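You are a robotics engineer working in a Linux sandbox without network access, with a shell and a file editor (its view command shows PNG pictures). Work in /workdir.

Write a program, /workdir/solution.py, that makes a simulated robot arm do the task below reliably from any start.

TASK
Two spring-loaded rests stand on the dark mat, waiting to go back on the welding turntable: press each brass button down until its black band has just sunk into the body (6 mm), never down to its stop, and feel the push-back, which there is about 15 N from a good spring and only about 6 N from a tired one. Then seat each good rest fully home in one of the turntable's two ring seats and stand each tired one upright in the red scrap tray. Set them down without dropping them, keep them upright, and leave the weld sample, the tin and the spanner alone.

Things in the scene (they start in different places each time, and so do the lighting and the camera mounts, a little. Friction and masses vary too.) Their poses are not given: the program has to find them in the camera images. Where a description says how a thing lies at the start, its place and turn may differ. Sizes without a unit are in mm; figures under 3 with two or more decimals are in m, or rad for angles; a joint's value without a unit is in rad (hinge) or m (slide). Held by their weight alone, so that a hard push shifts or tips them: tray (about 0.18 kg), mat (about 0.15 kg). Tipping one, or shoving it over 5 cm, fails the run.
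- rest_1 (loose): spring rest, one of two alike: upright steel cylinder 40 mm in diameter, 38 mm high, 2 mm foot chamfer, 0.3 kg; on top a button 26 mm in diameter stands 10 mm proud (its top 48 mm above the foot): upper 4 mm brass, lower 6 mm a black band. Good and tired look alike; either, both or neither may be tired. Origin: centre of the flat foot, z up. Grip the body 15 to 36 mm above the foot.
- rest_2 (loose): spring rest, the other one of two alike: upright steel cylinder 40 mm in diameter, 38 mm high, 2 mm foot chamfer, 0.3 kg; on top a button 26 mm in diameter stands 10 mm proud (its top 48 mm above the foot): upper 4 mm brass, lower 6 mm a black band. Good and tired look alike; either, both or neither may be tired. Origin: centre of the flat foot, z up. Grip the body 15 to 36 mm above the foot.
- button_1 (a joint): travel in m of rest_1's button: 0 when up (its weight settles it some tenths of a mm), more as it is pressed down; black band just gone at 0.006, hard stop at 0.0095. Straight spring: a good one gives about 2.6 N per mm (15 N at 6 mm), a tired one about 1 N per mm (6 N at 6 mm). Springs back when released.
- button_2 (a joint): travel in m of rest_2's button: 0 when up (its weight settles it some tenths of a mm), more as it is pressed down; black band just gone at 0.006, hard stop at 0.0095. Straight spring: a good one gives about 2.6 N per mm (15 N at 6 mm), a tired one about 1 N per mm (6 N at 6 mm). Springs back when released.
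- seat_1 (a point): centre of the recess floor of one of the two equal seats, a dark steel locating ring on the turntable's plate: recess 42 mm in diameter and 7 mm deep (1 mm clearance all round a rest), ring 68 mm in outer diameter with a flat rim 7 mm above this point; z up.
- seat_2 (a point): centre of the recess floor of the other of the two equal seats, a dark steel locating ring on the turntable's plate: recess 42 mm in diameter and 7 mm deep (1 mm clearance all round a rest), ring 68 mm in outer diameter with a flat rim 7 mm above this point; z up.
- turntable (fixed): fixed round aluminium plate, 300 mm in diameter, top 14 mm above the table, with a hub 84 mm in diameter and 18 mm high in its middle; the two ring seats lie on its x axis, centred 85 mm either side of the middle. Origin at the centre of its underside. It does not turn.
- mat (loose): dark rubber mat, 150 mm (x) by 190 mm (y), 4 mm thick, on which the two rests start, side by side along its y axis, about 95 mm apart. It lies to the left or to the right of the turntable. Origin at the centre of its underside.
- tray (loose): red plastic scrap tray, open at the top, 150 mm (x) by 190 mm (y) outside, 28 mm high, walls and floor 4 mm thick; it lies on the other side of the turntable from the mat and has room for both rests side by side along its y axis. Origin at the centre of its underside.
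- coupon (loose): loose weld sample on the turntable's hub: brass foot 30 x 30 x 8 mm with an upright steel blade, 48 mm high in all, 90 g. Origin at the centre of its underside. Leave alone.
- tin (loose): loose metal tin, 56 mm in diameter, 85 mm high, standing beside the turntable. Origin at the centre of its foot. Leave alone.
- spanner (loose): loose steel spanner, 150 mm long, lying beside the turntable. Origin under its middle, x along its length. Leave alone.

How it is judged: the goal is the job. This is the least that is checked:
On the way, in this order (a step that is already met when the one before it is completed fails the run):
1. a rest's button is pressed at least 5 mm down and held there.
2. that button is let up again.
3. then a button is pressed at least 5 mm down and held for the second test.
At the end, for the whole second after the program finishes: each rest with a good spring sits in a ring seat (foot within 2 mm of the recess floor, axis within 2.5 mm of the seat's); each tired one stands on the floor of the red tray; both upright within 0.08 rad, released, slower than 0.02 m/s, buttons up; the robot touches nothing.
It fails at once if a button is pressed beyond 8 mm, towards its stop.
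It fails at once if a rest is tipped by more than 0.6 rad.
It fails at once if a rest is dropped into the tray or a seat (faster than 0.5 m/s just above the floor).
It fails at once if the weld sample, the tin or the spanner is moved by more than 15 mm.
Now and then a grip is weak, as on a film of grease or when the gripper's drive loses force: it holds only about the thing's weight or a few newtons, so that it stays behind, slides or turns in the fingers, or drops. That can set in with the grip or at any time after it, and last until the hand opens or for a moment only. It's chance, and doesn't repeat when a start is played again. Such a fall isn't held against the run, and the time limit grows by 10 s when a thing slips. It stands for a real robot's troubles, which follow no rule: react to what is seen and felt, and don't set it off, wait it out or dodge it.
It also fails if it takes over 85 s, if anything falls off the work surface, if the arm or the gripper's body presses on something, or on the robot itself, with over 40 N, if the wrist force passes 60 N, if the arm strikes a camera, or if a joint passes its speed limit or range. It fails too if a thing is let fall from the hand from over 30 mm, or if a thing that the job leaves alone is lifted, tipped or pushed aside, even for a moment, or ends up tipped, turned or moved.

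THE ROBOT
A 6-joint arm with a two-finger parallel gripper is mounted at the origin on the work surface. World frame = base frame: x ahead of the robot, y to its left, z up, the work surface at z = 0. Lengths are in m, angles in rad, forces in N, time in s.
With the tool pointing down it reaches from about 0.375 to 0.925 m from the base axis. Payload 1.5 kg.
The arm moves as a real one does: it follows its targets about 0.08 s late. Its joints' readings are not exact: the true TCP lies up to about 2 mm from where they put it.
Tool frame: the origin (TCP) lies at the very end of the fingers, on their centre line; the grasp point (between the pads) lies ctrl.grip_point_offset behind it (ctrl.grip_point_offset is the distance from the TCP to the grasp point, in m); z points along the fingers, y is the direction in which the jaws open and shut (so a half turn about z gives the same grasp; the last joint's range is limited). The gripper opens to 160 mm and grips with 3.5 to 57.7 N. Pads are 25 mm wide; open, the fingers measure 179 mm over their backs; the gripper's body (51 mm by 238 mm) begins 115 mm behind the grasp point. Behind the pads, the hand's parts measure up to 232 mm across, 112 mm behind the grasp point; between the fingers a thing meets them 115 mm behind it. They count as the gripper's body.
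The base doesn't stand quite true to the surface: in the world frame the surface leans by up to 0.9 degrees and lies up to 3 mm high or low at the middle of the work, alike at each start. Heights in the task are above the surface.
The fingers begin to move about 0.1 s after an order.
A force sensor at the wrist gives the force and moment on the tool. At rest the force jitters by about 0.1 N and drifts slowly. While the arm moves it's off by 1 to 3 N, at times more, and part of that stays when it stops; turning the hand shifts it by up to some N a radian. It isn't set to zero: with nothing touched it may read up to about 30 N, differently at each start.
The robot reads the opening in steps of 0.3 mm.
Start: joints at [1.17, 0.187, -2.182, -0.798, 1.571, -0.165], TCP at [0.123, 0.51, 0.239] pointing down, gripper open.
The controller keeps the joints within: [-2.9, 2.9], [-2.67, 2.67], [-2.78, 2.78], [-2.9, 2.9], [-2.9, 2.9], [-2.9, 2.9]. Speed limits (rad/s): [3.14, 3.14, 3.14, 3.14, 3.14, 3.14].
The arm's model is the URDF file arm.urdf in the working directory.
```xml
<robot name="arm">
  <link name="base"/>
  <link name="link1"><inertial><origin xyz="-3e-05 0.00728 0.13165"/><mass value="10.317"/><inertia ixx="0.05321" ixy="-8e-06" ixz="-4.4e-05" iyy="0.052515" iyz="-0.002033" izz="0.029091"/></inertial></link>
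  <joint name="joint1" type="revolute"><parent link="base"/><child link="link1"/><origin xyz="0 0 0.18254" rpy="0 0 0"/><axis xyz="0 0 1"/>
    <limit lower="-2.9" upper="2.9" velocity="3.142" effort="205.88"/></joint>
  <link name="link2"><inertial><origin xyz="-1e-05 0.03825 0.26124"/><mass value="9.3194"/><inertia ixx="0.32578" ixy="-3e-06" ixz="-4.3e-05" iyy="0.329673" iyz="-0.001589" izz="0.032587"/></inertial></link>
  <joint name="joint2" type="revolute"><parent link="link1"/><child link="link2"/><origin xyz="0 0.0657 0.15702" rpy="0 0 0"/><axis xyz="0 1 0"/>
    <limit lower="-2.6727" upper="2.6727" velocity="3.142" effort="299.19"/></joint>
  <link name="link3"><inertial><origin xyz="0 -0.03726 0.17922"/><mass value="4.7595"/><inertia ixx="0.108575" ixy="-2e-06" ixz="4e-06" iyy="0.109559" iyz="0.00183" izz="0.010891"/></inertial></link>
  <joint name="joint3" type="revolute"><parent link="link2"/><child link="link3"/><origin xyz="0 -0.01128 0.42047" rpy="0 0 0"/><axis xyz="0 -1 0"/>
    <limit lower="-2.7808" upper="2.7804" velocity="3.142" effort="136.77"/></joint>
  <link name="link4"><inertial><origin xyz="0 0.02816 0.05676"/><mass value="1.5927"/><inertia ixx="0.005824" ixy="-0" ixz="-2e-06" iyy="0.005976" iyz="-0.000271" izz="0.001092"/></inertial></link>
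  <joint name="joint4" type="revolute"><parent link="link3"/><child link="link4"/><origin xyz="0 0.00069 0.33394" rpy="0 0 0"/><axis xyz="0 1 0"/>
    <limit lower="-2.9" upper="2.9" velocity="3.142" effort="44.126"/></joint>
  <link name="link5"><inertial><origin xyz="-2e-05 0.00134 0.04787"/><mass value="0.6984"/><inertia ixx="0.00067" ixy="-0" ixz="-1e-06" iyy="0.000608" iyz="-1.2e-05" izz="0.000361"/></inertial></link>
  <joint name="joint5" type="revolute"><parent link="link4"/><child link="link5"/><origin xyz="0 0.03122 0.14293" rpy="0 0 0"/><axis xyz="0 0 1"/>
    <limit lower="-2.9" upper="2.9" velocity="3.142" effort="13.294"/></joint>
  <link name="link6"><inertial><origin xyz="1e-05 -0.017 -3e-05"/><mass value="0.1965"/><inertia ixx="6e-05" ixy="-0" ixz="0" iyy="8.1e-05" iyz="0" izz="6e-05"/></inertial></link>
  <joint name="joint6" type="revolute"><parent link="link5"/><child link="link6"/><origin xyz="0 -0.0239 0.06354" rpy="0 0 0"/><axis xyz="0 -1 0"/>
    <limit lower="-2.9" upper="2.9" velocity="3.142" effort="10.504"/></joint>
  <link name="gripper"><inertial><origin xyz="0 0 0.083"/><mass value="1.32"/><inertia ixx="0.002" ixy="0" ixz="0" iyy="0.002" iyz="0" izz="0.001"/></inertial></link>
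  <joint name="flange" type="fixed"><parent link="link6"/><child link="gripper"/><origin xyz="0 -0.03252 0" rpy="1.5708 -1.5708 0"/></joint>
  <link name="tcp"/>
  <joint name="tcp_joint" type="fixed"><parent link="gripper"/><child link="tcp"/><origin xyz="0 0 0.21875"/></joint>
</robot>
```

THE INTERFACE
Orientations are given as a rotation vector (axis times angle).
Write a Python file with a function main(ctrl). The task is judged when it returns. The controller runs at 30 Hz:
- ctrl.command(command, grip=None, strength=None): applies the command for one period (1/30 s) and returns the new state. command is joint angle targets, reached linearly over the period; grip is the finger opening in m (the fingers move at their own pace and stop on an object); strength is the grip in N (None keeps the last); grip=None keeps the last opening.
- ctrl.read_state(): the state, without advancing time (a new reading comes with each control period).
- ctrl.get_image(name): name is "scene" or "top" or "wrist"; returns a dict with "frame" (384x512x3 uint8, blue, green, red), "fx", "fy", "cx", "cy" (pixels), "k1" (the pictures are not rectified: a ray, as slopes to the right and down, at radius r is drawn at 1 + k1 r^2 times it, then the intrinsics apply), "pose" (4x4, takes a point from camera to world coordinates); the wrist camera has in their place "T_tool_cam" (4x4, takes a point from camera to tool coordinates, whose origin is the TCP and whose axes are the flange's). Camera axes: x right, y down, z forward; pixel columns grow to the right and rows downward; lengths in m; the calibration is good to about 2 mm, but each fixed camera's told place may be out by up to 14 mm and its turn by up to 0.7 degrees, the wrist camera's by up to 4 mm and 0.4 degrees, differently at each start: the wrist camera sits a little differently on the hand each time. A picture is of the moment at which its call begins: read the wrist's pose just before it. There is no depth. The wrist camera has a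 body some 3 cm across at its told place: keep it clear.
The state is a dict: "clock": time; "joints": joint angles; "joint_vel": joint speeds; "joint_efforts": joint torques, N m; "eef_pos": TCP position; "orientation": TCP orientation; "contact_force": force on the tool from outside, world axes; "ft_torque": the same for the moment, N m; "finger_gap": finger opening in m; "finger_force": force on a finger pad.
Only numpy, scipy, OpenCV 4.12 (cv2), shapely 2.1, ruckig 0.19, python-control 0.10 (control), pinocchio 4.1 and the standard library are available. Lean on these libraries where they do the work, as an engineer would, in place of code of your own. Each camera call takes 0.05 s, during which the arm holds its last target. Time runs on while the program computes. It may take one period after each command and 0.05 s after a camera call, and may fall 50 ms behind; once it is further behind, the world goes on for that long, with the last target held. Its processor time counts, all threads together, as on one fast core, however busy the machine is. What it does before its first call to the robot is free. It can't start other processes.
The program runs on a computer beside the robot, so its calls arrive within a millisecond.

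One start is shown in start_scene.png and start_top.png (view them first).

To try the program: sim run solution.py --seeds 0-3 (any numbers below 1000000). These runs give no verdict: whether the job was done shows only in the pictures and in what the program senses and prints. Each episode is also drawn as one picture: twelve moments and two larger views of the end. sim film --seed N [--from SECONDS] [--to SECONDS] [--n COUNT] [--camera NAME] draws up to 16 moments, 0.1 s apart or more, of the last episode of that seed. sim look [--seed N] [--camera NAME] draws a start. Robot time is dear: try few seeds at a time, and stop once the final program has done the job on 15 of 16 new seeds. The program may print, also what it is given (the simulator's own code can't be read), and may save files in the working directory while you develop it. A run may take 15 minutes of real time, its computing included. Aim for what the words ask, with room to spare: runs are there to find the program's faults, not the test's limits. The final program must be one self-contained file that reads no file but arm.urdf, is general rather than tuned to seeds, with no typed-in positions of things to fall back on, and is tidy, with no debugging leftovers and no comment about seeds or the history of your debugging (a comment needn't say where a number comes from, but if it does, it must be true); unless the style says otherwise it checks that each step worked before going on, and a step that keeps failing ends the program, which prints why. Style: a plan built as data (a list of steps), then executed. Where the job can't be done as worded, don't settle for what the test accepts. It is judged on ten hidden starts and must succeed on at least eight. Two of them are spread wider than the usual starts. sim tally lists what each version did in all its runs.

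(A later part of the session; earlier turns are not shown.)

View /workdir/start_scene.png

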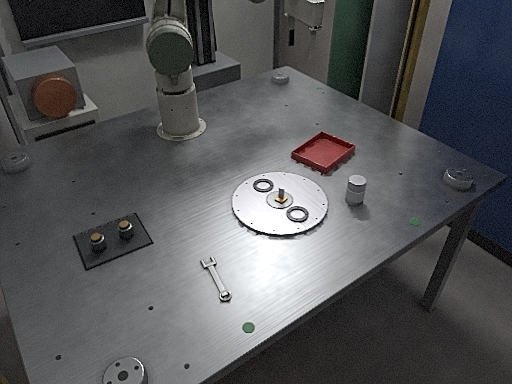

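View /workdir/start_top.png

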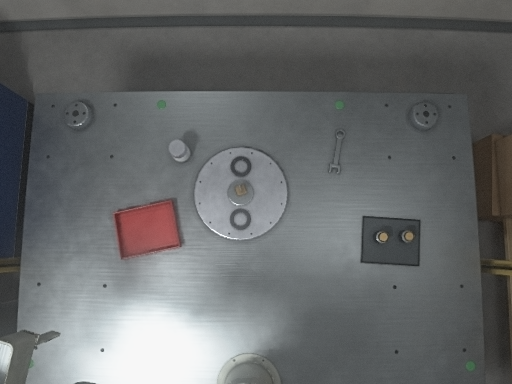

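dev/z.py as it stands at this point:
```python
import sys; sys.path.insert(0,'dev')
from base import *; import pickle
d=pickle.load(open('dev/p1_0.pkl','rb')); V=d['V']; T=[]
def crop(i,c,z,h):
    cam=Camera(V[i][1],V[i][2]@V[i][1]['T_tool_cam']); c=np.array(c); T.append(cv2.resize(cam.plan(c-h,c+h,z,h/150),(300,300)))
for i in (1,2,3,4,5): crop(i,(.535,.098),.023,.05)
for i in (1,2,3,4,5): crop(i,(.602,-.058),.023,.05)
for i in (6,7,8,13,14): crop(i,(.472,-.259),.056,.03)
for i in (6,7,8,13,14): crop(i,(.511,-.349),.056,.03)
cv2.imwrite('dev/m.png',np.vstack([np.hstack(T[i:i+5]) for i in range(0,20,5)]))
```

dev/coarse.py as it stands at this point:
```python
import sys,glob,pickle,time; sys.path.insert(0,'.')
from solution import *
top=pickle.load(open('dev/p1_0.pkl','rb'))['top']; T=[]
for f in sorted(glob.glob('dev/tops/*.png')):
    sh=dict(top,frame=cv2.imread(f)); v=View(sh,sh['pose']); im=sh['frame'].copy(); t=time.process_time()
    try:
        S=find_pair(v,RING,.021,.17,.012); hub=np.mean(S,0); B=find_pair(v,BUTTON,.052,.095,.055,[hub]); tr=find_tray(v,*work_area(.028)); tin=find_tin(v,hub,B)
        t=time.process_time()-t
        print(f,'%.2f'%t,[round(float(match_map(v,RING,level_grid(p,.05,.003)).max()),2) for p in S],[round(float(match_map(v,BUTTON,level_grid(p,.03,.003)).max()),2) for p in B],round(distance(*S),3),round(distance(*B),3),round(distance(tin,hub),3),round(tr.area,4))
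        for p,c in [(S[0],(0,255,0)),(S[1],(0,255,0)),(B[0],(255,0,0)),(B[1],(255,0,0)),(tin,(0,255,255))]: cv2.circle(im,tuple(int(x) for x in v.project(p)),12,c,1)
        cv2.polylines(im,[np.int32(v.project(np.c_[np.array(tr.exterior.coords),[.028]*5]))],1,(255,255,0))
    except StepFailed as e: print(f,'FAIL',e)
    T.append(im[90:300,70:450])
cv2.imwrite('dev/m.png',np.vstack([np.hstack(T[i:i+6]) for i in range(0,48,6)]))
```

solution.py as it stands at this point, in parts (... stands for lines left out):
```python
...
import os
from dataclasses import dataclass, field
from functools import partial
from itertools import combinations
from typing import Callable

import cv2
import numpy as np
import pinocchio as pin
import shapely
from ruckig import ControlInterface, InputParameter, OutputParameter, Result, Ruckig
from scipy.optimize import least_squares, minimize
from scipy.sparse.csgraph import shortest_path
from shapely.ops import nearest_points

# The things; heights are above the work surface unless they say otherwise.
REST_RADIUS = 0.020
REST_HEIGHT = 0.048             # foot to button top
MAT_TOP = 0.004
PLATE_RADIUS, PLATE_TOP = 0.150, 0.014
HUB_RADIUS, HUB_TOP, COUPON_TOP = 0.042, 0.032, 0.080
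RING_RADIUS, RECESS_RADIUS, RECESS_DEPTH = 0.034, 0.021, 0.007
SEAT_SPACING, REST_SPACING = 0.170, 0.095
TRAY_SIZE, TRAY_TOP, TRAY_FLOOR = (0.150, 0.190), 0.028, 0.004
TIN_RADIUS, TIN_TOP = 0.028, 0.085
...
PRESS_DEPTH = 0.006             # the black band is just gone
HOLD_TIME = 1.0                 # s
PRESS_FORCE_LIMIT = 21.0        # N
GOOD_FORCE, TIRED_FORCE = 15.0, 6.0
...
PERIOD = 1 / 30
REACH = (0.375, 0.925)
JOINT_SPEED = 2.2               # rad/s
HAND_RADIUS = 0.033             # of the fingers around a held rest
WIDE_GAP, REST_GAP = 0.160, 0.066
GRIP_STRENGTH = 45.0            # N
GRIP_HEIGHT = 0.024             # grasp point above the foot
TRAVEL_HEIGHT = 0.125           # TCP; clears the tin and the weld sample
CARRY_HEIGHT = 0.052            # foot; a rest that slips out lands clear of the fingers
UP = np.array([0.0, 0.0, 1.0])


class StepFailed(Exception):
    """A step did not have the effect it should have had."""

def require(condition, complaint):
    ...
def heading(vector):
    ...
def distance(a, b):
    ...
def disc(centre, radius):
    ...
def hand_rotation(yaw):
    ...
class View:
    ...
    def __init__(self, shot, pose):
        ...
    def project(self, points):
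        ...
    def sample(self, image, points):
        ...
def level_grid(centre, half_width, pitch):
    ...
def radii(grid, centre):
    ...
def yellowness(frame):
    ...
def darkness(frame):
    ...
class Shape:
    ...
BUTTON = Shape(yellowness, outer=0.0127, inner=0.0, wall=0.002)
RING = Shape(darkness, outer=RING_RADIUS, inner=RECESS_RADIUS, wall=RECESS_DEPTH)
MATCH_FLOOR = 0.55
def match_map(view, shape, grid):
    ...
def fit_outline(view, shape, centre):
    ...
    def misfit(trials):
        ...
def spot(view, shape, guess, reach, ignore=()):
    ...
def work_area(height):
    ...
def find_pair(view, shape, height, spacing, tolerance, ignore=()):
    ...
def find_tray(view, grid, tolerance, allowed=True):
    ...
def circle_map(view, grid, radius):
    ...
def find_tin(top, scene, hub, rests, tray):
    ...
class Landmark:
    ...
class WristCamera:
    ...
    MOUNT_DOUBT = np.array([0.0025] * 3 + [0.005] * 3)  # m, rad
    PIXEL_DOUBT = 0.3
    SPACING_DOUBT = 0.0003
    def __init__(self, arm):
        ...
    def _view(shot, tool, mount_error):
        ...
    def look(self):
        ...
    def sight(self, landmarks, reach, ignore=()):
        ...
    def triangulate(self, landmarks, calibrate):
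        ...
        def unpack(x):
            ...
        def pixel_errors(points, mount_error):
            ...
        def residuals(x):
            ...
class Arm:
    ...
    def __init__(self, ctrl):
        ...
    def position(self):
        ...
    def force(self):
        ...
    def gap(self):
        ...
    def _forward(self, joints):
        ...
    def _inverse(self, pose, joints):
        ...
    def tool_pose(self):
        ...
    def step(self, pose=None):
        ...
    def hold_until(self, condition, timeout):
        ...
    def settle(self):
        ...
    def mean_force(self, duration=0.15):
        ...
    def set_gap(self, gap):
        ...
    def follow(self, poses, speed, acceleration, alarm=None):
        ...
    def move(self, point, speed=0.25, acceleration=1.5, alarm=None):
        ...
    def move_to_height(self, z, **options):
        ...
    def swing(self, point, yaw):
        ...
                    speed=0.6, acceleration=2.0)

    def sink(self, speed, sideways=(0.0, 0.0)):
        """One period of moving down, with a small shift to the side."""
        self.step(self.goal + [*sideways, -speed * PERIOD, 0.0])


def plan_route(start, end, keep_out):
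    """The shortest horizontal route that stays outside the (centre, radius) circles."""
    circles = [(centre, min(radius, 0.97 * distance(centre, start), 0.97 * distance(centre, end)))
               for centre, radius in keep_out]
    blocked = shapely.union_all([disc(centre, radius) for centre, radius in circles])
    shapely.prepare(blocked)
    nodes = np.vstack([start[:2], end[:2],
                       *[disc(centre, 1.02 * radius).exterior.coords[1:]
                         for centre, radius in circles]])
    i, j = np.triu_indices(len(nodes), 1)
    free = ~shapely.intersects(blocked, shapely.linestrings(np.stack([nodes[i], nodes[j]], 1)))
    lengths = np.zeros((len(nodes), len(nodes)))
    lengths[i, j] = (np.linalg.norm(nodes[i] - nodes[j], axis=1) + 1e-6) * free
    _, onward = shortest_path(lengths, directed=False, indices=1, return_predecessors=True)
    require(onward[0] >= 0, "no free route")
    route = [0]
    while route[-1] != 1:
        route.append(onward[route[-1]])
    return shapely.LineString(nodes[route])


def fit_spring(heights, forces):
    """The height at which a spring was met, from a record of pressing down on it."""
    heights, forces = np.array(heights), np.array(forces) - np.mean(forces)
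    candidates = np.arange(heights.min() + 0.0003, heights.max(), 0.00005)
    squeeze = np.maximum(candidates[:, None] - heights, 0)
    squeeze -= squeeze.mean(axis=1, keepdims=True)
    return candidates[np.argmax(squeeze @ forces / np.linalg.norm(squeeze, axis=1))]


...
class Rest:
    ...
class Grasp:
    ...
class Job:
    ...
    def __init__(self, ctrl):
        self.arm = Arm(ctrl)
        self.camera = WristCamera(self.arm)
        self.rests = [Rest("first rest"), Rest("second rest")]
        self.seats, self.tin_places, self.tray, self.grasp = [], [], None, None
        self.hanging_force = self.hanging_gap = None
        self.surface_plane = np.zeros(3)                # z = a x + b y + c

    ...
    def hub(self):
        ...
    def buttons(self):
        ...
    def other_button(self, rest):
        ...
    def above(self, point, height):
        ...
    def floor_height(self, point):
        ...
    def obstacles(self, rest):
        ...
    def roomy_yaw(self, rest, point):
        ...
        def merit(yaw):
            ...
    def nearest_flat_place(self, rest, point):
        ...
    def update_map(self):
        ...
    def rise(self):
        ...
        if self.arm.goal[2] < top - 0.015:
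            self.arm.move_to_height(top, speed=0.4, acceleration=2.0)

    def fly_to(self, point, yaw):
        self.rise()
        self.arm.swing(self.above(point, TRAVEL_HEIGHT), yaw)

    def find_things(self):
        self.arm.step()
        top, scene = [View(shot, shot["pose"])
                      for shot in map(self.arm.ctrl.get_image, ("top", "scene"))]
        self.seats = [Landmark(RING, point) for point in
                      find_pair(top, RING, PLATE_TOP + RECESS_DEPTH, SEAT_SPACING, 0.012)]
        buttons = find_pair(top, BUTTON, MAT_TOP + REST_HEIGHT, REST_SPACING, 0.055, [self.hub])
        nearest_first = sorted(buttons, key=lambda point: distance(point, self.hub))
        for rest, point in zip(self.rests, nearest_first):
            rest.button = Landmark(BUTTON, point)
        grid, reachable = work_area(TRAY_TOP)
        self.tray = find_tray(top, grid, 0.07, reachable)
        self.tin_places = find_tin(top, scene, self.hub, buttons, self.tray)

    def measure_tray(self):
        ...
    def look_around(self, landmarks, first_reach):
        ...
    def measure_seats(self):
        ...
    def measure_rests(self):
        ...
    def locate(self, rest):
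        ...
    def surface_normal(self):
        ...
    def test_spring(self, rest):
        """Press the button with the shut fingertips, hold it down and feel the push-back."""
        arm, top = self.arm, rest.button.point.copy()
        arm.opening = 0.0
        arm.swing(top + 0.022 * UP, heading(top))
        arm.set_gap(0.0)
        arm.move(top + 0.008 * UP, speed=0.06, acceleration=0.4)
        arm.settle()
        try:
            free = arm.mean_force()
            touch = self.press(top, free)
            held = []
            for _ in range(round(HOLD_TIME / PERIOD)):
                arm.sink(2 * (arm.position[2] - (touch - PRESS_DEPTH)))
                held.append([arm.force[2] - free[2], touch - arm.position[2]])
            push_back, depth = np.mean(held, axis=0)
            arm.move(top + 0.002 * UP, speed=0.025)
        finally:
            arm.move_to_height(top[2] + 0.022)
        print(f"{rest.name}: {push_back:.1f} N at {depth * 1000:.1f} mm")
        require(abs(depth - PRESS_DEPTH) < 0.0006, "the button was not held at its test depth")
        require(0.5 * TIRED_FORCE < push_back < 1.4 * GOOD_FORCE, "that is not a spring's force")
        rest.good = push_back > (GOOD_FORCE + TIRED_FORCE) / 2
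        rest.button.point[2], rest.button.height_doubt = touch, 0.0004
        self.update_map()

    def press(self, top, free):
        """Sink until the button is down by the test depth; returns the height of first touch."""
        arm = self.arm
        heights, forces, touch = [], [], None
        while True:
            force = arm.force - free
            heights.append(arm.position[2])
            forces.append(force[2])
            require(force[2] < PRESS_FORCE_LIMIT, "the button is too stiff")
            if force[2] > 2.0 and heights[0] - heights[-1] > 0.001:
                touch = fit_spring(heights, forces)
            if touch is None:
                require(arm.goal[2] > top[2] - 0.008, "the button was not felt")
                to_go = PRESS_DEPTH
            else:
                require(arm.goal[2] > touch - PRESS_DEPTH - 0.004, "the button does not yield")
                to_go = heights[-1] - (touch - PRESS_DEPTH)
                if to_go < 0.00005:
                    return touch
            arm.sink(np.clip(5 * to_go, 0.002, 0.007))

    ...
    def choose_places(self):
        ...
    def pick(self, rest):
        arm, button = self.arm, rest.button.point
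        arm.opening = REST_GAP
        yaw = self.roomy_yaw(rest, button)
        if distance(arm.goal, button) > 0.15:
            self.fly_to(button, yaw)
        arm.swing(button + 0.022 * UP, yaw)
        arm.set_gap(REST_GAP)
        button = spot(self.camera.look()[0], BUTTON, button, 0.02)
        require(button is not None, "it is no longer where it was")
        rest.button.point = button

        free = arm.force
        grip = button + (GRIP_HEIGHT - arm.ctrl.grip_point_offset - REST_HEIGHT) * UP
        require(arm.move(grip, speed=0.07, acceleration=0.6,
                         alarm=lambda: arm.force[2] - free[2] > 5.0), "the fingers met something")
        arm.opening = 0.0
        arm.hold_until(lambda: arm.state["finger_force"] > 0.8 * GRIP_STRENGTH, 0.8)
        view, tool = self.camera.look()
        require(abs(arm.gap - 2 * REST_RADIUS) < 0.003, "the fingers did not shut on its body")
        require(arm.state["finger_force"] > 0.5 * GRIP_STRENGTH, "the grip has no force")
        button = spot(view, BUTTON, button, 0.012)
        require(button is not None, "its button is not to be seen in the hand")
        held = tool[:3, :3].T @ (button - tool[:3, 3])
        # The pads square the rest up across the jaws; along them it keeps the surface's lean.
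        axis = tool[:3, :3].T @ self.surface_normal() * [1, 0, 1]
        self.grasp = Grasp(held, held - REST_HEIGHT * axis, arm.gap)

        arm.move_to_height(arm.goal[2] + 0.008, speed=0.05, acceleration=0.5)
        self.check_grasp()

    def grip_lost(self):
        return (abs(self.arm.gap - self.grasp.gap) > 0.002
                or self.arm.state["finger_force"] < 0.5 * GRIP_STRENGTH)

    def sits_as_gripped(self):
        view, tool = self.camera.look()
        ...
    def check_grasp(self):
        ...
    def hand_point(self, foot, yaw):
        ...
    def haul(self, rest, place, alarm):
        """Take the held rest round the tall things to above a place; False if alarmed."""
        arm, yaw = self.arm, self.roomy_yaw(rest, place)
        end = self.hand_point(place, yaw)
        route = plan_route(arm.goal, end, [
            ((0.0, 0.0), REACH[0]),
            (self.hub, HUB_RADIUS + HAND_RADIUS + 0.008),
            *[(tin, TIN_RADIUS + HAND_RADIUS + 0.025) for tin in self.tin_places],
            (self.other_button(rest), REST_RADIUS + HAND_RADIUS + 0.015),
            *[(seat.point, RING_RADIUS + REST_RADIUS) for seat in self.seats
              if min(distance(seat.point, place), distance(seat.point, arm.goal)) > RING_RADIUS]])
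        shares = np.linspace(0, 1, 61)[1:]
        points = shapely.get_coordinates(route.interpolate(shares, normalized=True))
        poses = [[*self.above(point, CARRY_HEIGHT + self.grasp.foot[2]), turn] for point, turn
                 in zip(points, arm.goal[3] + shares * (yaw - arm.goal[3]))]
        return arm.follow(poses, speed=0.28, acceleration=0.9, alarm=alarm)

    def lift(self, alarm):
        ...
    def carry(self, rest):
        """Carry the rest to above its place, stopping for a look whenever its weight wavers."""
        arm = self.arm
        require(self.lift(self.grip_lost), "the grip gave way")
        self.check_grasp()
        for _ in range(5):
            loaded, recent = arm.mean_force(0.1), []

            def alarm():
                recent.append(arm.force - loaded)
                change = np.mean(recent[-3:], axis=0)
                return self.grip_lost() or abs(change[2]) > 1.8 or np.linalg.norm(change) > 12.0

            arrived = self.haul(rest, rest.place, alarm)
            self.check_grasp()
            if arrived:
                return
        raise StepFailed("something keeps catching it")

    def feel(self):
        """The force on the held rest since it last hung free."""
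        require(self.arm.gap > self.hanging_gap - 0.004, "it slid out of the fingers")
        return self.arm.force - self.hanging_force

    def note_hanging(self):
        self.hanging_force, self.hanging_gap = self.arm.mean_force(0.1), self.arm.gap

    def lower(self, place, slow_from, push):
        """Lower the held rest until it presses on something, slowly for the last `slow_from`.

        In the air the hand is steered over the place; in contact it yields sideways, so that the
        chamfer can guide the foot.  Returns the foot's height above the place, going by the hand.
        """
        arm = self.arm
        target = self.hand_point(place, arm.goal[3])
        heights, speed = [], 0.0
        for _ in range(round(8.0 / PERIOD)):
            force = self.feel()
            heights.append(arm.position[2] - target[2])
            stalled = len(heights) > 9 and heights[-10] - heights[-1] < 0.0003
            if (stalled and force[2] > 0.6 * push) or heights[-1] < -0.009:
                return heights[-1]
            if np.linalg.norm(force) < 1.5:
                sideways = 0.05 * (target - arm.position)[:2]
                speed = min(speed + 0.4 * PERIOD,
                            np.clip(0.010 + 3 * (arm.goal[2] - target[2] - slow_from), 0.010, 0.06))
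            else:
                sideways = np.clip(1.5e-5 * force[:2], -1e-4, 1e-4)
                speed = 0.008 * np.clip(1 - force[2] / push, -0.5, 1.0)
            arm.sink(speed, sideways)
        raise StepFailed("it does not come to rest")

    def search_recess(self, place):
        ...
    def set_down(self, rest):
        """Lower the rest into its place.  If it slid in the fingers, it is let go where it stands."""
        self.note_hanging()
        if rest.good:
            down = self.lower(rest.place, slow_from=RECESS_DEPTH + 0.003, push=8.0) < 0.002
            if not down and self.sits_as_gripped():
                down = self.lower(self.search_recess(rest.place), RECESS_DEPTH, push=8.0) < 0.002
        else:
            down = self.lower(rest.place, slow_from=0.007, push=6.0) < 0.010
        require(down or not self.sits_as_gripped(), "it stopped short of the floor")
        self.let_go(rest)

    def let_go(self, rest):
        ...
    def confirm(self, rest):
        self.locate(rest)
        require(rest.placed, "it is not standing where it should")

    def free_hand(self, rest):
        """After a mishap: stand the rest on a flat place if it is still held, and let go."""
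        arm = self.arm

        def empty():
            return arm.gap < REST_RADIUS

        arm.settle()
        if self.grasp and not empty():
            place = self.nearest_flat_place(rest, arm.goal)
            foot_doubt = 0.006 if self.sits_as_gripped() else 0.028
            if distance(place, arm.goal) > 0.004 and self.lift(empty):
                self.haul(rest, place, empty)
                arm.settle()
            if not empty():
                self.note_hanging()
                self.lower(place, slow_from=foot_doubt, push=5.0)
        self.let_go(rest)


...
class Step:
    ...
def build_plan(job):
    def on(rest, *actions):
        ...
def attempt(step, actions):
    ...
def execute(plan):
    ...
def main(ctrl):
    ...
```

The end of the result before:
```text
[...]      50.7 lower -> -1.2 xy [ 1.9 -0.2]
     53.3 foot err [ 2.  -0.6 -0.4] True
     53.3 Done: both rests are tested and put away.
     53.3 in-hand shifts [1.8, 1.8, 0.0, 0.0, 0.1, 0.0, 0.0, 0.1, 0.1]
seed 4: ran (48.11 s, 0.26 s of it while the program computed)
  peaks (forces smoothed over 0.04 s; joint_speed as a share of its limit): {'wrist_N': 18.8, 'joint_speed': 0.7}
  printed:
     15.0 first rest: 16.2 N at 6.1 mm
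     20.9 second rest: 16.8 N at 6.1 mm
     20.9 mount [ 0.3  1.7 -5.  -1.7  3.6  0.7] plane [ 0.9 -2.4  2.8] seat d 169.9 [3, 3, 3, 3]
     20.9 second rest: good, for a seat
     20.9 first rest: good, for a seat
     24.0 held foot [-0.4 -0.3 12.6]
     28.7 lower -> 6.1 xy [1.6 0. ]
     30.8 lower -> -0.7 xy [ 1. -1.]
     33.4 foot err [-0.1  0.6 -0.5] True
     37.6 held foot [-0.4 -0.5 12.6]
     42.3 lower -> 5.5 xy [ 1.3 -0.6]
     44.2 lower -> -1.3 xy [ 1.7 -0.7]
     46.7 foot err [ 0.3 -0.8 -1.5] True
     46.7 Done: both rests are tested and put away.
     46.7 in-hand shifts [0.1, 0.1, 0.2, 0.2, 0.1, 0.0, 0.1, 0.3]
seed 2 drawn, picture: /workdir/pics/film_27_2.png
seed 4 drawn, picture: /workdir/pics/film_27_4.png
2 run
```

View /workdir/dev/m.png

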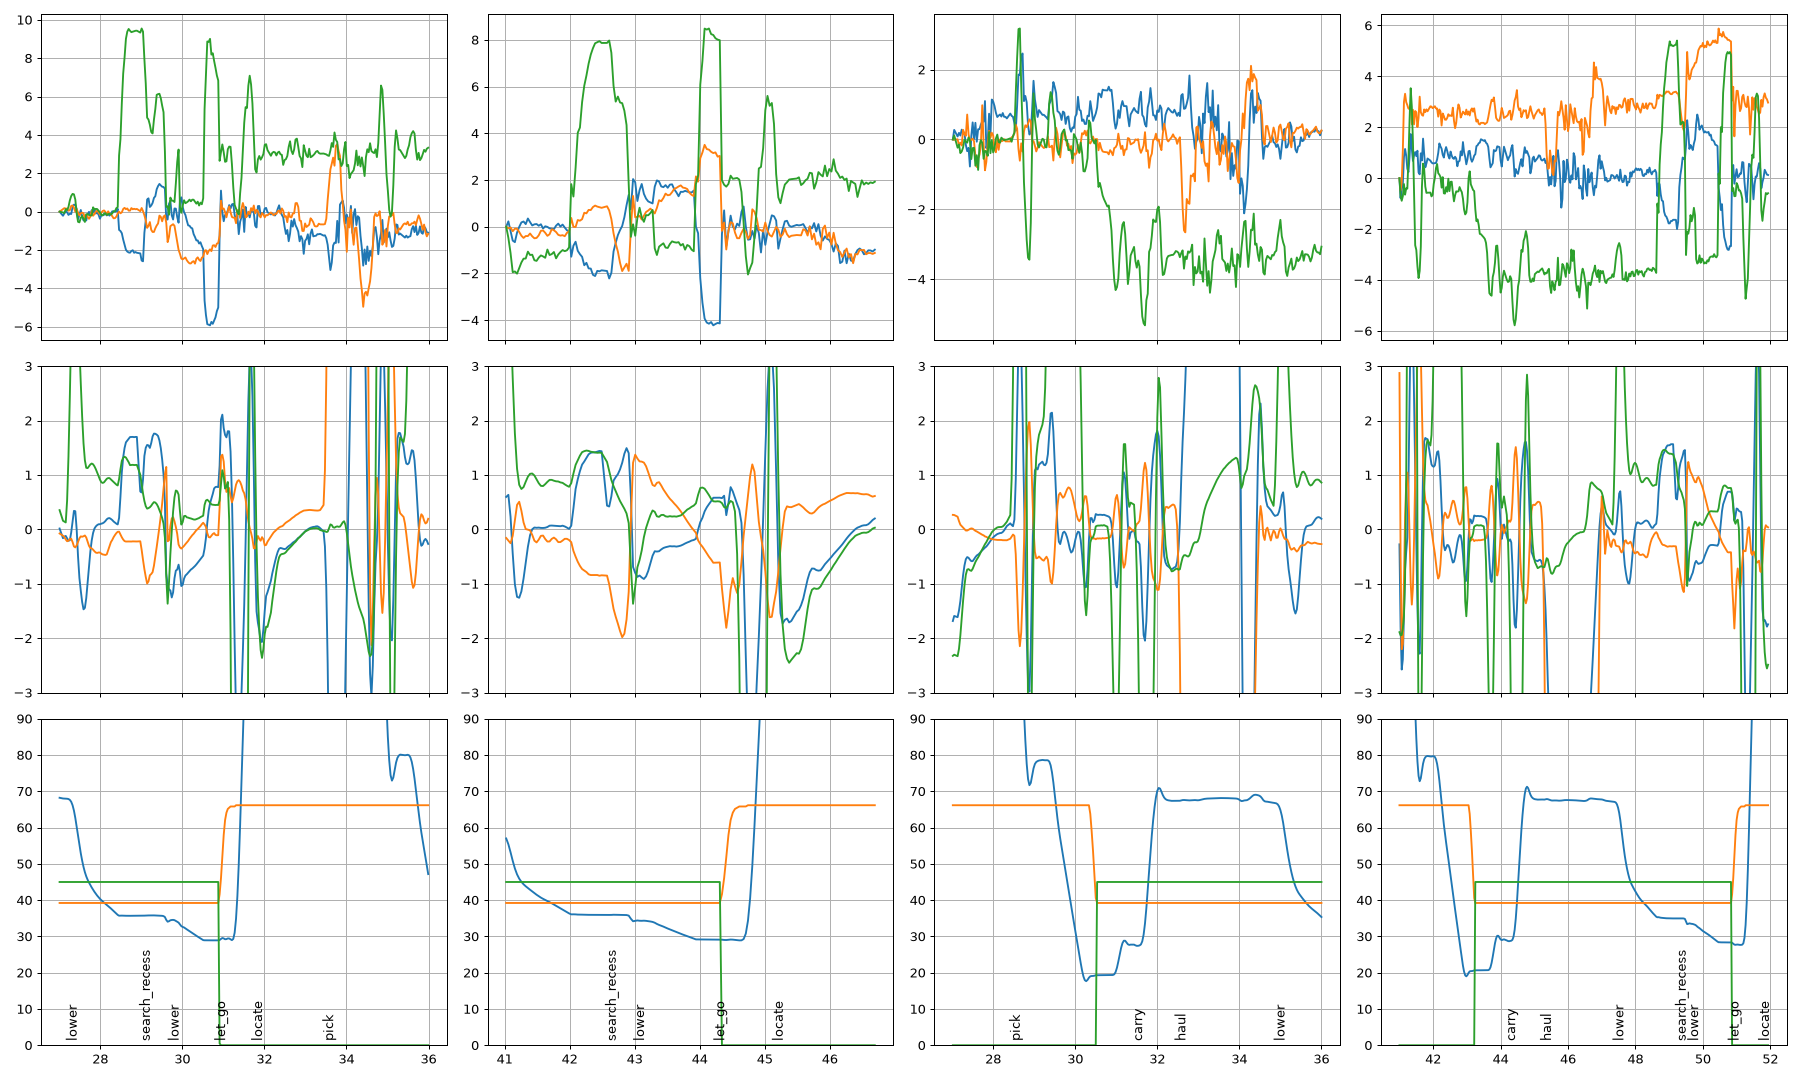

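```bash
cd /workdir; python - <<'E'
s=open('solution.py').read()
def rep(a,b,n=1):
    global s
    assert s.count(a)==n,(a,s.count(a)); s=s.replace(a,b)
rep('CARRY_HEIGHT = 0.052 ','CARRY_HEIGHT = 0.055 ')
rep('TRAVEL_HEIGHT = 0.125 ','HOVER = 0.022                   # TCP above a button\nTRAVEL_HEIGHT = 0.125 ')
rep('''    def find_things(self):''','''    def hover_over(self, button, yaw):
        """Go to just above a button: straight across from the one beside it, else from above."""
        if self.arm.goal[2] > button[2] + HOVER + 0.015 and distance(self.arm.goal, button) > 0.02:
            self.fly_to(button, yaw)
        self.arm.swing(button + HOVER * UP, yaw)

    def find_things(self):''')
rep('''        arm.swing(top + 0.022 * UP, heading(top))
''','''        self.hover_over(top, heading(top))
''')
rep('top[2] + 0.022)','top[2] + HOVER)')
rep('''        yaw = self.roomy_yaw(rest, button)
        if distance(arm.goal, button) > 0.15:
            self.fly_to(button, yaw)
        arm.swing(button + 0.022 * UP, yaw)
''','''        self.hover_over(button, self.roomy_yaw(rest, button))
''')
rep('def lower(self, place, slow_from, push):','def lower(self, place, slow_from, snug=False):')
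rep('''        chamfer can guide the foot.  Returns the foot's height above the place, going by the hand.
''','''        chamfer can guide the foot.  Into a `snug` place it is pushed until it goes no further.
        Returns the foot's height above the place, going by the hand.
''')
rep('''        heights, speed = [], 0.0
''','''        push = 8.0 if snug else 5.0
        heights, speed, periods_pressed = [], 0.0, 0
''')
rep('''            if (stalled and force[2] > 0.6 * push) or heights[-1] < -0.009:
''','''            periods_pressed = periods_pressed + 1 if force[2] > 0.5 * push else 0
            if (periods_pressed > 4 and (stalled or not snug)) or heights[-1] < -0.009:
''')
rep(', push=8.0)',', snug=True)',2); rep(', push=6.0)',')'); rep(', push=5.0)',')')
rep('''            place = self.nearest_flat_place(rest, arm.goal)
            foot_doubt = 0.006 if self.sits_as_gripped() else 0.028
            if distance(place, arm.goal) > 0.004 and self.lift(empty):
                self.haul(rest, place, empty)
                arm.settle()
''','''            foot_doubt = 0.006 if self.sits_as_gripped() else 0.028
            place = rest.button.point - REST_HEIGHT * UP
            if distance(place, arm.goal) > 0.005:
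                place = self.nearest_flat_place(rest, arm.goal)
                if distance(place, arm.goal) > 0.005 and self.lift(empty):
                    self.haul(rest, place, empty)
                    arm.settle()
''')
open('solution.py','w').write(s)
E
cat > dev/inj_slip.py <<'E'
_done={}
def _inject(c,g,s):
    t=c.c.read_state()['clock']; j=c.job
    if not _EV or j.grasp is None: return g,s
    r=0 if not j.rests[0].placed else 1
    phase,when,dur,gap=CASES[r]
    if r not in _done and _EV[-1][1]==phase and when(j,j.rests[r],t-_EV[-1][0]): _done[r]=t; print('INJECT',j.arm.position*1e3,'hub d %.0f'%(1e3*distance(j.hub,j.arm.position)))
    if r in _done and t-_done[r]<dur: return gap,s
    return g,s
E
mk(){ cat solution.py dev/wrap.py dev/inj_slip.py > $1; echo "CASES=$2" >> $1; }
rm dev/run_*
mk dev_a.py "[('haul',lambda j,r,t:t>.6,.25,.042),('haul',lambda j,r,t:distance(j.hub,j.arm.position)<.16,.25,.042)]"
mk dev_b.py "[('haul',lambda j,r,t:t>.8,.02,.0405),('lower',lambda j,r,t:t>.3,.25,.042)]"
sim run dev_a.py --seeds 3; sim run dev_b.py --seeds 4
```

```text
seed 3: ran (57.53 s, 0.27 s of it while the program computed)
  peaks (forces smoothed over 0.04 s; joint_speed as a share of its limit): {'wrist_N': 17.4, 'joint_speed': 0.7}
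  printed:
     16.1 first rest: 15.7 N at 6.1 mm
     21.3 second rest: 6.3 N at 6.1 mm
     21.3 mount [ 0.2  1.  -0.3  1.6  4.6  0.9] plane [-0.8 -1.4  3.5] seat d 170.0 [3, 3, 3, 3]
     21.3 first rest: good, for a seat
     21.3 second rest: tired, for the tray
     24.5 held foot [-0.8 -0.4 12.6]
     26.2 INJECT [ 548.8 -141.5   70.8] hub d 160
     26.5 haul alarm
     26.5 put the first rest away: the grip gave way
     29.4 foot err [ 25.4 -48.7  -1.6] False
     32.5 held foot [-0.9 -0.3 12.7]
     37.0 lower -> -1.8 xy [0.9 0.3]
     39.5 foot err [ 1.1 -0.1  0.1] True
     43.6 held foot [-0.7 -0.3 12.6]
     45.9 INJECT [472.2 -77.5  72.2] hub d 159
     46.2 haul alarm
     46.2 put the second rest away: the grip gave way
     49.2 put the second rest away: its button is not to be seen; it may have toppled
     51.0 put the second rest away: its button is not to be seen; it may have toppled
     52.7 put the second rest away: its button is not to be seen; it may have toppled
     54.5 put the second rest away: its button is not to be seen; it may have toppled
     56.2 put the second rest away: its button is not to be seen; it may have toppled
     56.2 Stopped: could not put the second rest away in 6 tries.
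     56.2 in-hand shifts [0.1, 0.2, 0.1, 0.1, 0.2, 0.0, 0.0]
seed 3 drawn, picture: /workdir/pics/film_28_3.png
1 run
seed 4: ran (58.26 s, 0.19 s of it while the program computed)
  peaks (forces smoothed over 0.04 s; joint_speed as a share of its limit): {'wrist_N': 18.79, 'joint_speed': 0.7}
  printed:
     15.4 first rest: 15.7 N at 6.1 mm
     21.4 second rest: 16.7 N at 6.1 mm
     21.4 mount [ 0.5  1.7 -5.2 -1.9  3.1  0.5] plane [ 0.9 -2.1  2.9] seat d 169.9 [3, 3, 3, 3]
     21.4 second rest: good, for a seat
     21.4 first rest: good, for a seat
     24.5 held foot [-0.3 -0.2 12.6]
     26.3 INJECT [ 504.8 -239.7   72. ] hub d 175
     26.6 haul alarm
     30.8 lower -> -0.9 xy [0.6 0.1]
     33.3 foot err [ 0.5  0.1 -0.5] True
     37.6 held foot [-0.4 -0.4 12.6]
     40.8 INJECT [ 612.3 -149.    62.4] hub d 85
     41.3 put the second rest away: it slid out of the fingers
     43.8 lower -> 27.8 xy [ 0.7 -0.3]
     46.3 foot err [-38.1 -48.9  -1.5] False
     49.3 held foot [-0.5 -0.2 12.6]
     54.4 lower -> -1.9 xy [ 0.9 -0.3]
     57.0 foot err [ 1.2 -0.3 -1.6] True
     57.0 Done: both rests are tested and put away.
     57.0 in-hand shifts [0.2, 0.1, 0.1, 0.2, 0.0, 0.0, 0.3, None, 0.1, 0.1, 0.1]
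seed 4 drawn, picture: /workdir/pics/film_29_4.png
1 run
```

```bash
cd /workdir; sim film --seed 3 --from 45.8 --to 47.3 --n 16 --camera wrist; sim film --seed 4 --from 40.8 --to 44.4 --n 16 --camera wrist
```

```text
picture: /workdir/pics/part_0_3.png
picture: /workdir/pics/part_1_4.png
```

View /workdir/pics/part_0_3.png

View /workdir/pics/part_1_4.png

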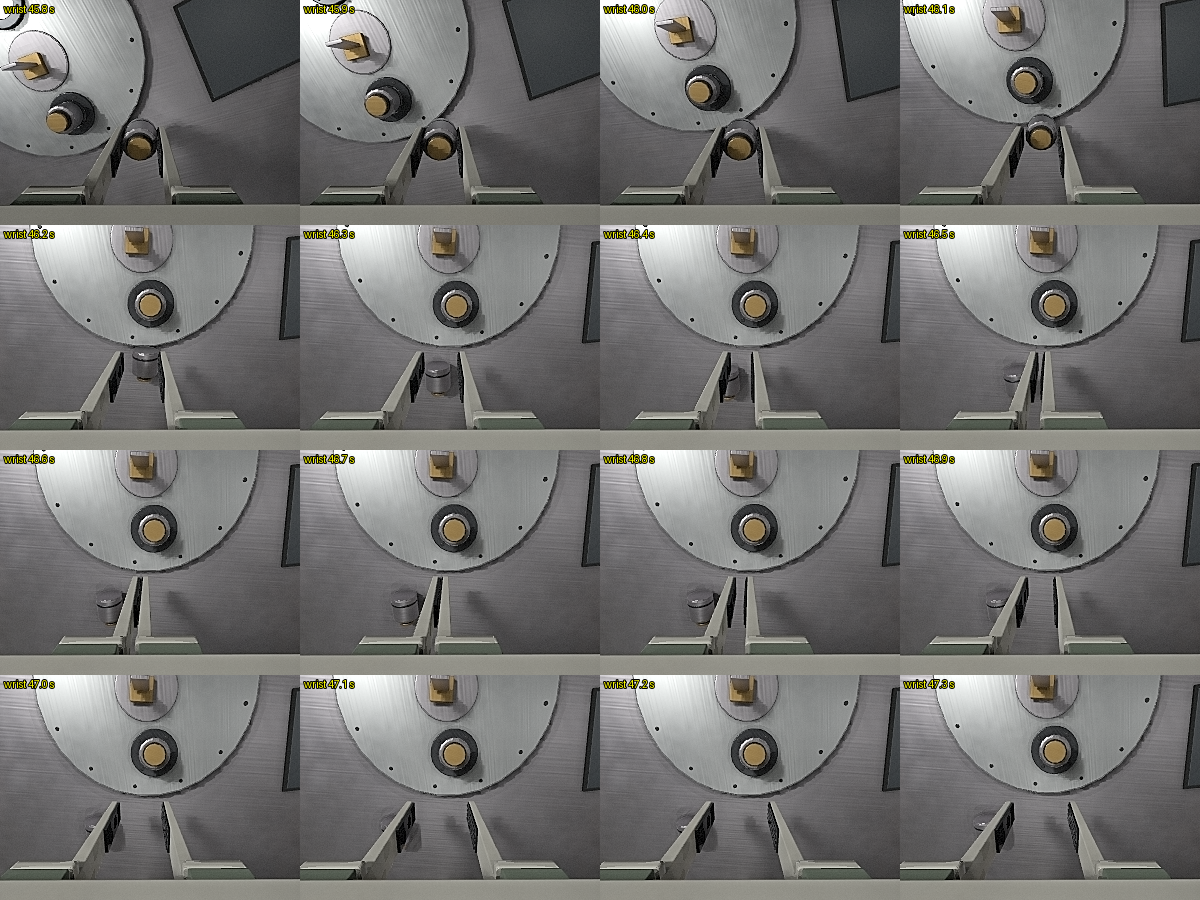

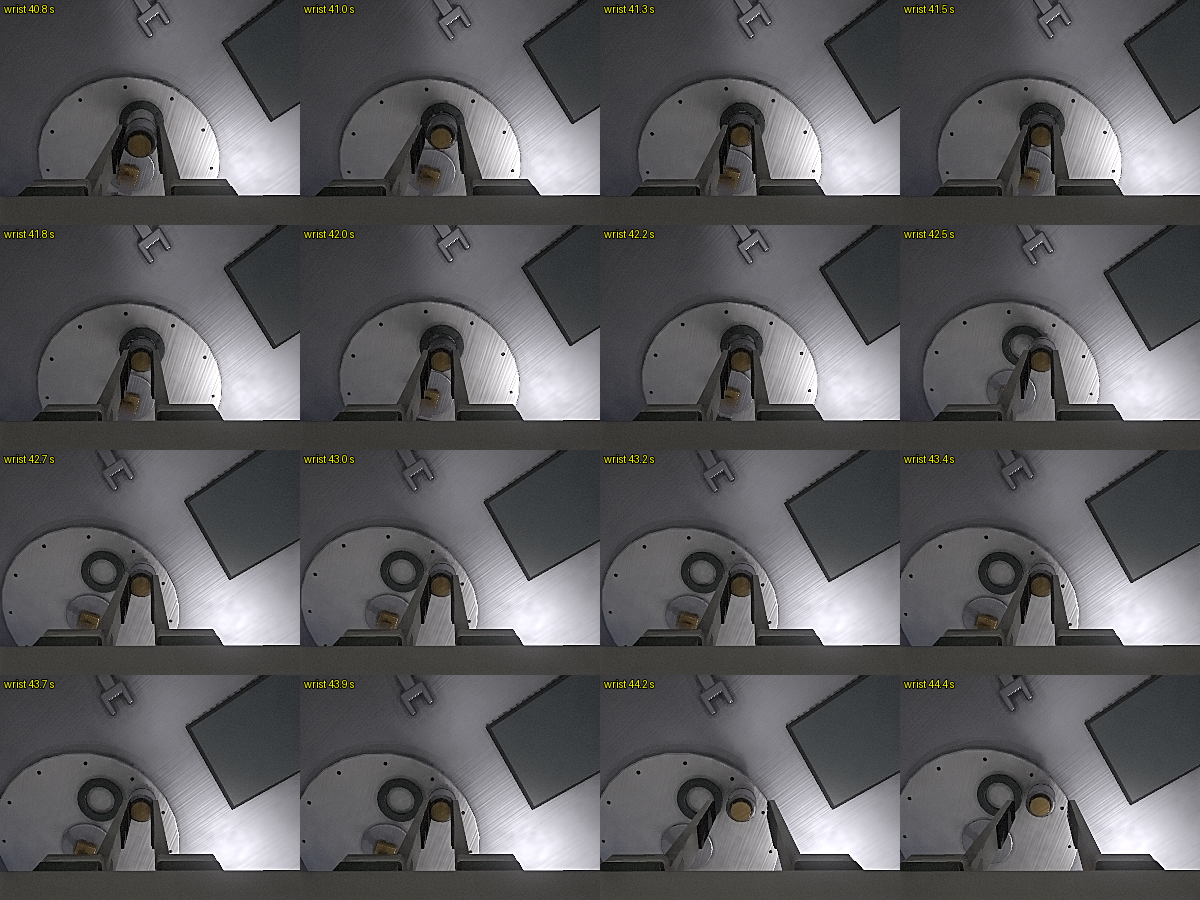

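```bash
cd /workdir; python - <<'E'
s=open('solution.py').read()
def rep(a,b,n=1):
    global s
    assert s.count(a)==n,(a,s.count(a)); s=s.replace(a,b)
a=s.index('def plan_route'); b=s.index('def fit_spring')
s=s[:a]+'''def plan_route(start, end, obstacles):
    """A smooth horizontal route for a carried rest, among (outline, height) obstacles.

    It goes round what is tall, and spends little time over the edges of what is low, where a
    rest would topple if it slipped out.
    """
    pitch = 0.008
    middle = np.array([*(start[:2] + end[:2]) / 2, 0.0])
    grid = level_grid(middle, distance(start, end) / 2 + 0.08, pitch)[..., :2]
    cells = grid.reshape(-1, 2)
    points, radius = shapely.points(cells), np.linalg.norm(cells, axis=1)
    intrusion = np.maximum(REACH[0] + 0.025 - radius, 0) + np.maximum(radius - REACH[1] + 0.06, 0)
    cost = np.ones(len(cells))
    for outline, top in obstacles:
        room = shapely.distance(outline, points)
        if top > TRAY_TOP:
            intrusion += np.maximum(HAND_RADIUS + 0.018 - room, 0)
        else:
            cost += 6.0 * (room < REST_RADIUS + 0.010)
    cost += 10000 * intrusion

    i, j = KDTree(cells).query_pairs(2.3 * pitch, output_type="ndarray").T
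    weights = np.linalg.norm(cells[i] - cells[j], axis=1) * (cost[i] + cost[j])
    graph = csr_array((weights, (i, j)), shape=(len(cells),) * 2)
    first, last = (np.linalg.norm(cells - point[:2], axis=1).argmin() for point in (start, end))
    _, onward = dijkstra(graph, directed=False, indices=last, return_predecessors=True)
    route = [first]
    while route[-1] != last:
        route.append(onward[route[-1]])
    line = shapely.LineString([start[:2], *cells[route[1:-1]], end[:2]])
    shares = np.linspace(0, 1, 3 + int(line.length / pitch))
    route = shapely.get_coordinates(line.interpolate(shares, normalized=True))
    for _ in range(8):
        route[1:-1] = (route[:-2] + 2 * route[1:-1] + route[2:]) / 4
    return route


'''+s[b:]
rep('from scipy.sparse.csgraph import shortest_path\n','from scipy.sparse import csr_array\nfrom scipy.sparse.csgraph import dijkstra\nfrom scipy.spatial import KDTree\n')
a=s.index('        end = self.hand_point(place, yaw)'); b=s.index('        return arm.follow(poses, speed=0.28')
s=s[:a]+'''        route = plan_route(arm.goal, self.hand_point(place, yaw), self.obstacles(rest))
        poses = [[*self.above(point, CARRY_HEIGHT + self.grasp.foot[2]), turn]
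                 for point, turn in zip(route, np.linspace(arm.goal[3], yaw, len(route)))][1:]
'''+s[b:]
rep('''        def empty():
            return arm.gap < REST_RADIUS

        arm.settle()
        if self.grasp and not empty():
            foot_doubt = 0.006 if self.sits_as_gripped() else 0.028
''','''        empty = self.body_gone
        if self.grasp and not empty():
            foot_doubt = 0.006 if self.sits_as_gripped() else 0.028
''')
rep('''                if distance(place, arm.goal) > 0.005 and self.lift(empty):''','''                if distance(place, arm.goal) > 0.005 and not empty() and self.lift(empty):''')
rep('''        arm = self.arm

        empty = self.body_gone
''','''        arm, empty = self.arm, self.body_gone
''')
rep('''    def grip_lost(self):''','''    def body_gone(self):
        """Whether the fingers have shut further than the body allows: on the button, or on air."""
        return self.arm.gap < 2 * REST_RADIUS - 0.005

    def grip_lost(self):''')
rep('require(self.arm.gap > self.hanging_gap - 0.004,','require(not self.body_gone(),')
rep('''    def note_hanging(self):
        self.hanging_force, self.hanging_gap = self.arm.mean_force(0.1), self.arm.gap

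''','')
rep('self.note_hanging()','self.hanging_force = self.arm.mean_force(0.1)',2)
rep('self.hanging_force = self.hanging_gap = None','self.hanging_force = None')
open('solution.py','w').write(s)
E
cat > dev/routes.py <<'E'
import sys,glob,pickle,time; sys.path.insert(0,'.')
from solution import *
top=pickle.load(open('dev/p1_0.pkl','rb'))['top']; s0=pickle.load(open('dev/p1_0.pkl','rb'))['log'][0][4]; T=[]
class C:
    grip_point_offset=.0115
    def read_state(s): return s0
    def command(s,*a,**k): return s0
    def get_image(s,n): return s.sh
qmax=0;tm=0
for n,f in enumerate(sorted(glob.glob('dev/tops/*.png'))):
    c=C(); c.sh=dict(top,frame=cv2.imread(f)); v=View(c.sh,top['pose']); im=c.sh['frame'].copy()
    j=Job(c); j.find_things()
    for good in (True,False):
        import io,contextlib
        keep=[r.button.point.copy() for r in j.rests]
        for r in j.rests: r.good=good
        with contextlib.redirect_stdout(io.StringIO()): j.choose_places()
        for r in j.rests:
            t=time.process_time(); R=plan_route(r.button.point,r.place,j.obstacles(r)); tm=max(tm,time.process_time()-t)
            q=j.arm.joints
            for p in R:
                q=j.arm._inverse(np.r_[p,.067,heading(p)],q); qmax=max(qmax,abs(q[2]))
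            cv2.polylines(im,[np.int32(v.project(np.c_[R,[.02]*len(R)]))],0,(0,255,0) if good else (0,255,255))
            r.button.point=r.place+.048*UP
        for r,k in zip(j.rests,keep): r.button.point=k
    T.append(im[90:300,70:450])
print(qmax,tm)
cv2.imwrite('dev/m.png',np.vstack([np.hstack(T[i:i+5]) for i in range(0,40,5)]))
E
python dev/routes.py
```

View /workdir/dev/m.png

```text
Traceback (most recent call last):
  File "/workdir/dev/routes.py", line 22, in <module>
    q=j.arm._inverse(np.r_[p,.067,heading(p)],q); qmax=max(qmax,abs(q[2]))
  File "/workdir/solution.py", line 378, in _inverse
    raise StepFailed("the place is out of reach")
solution.StepFailed: the place is out of reach
```

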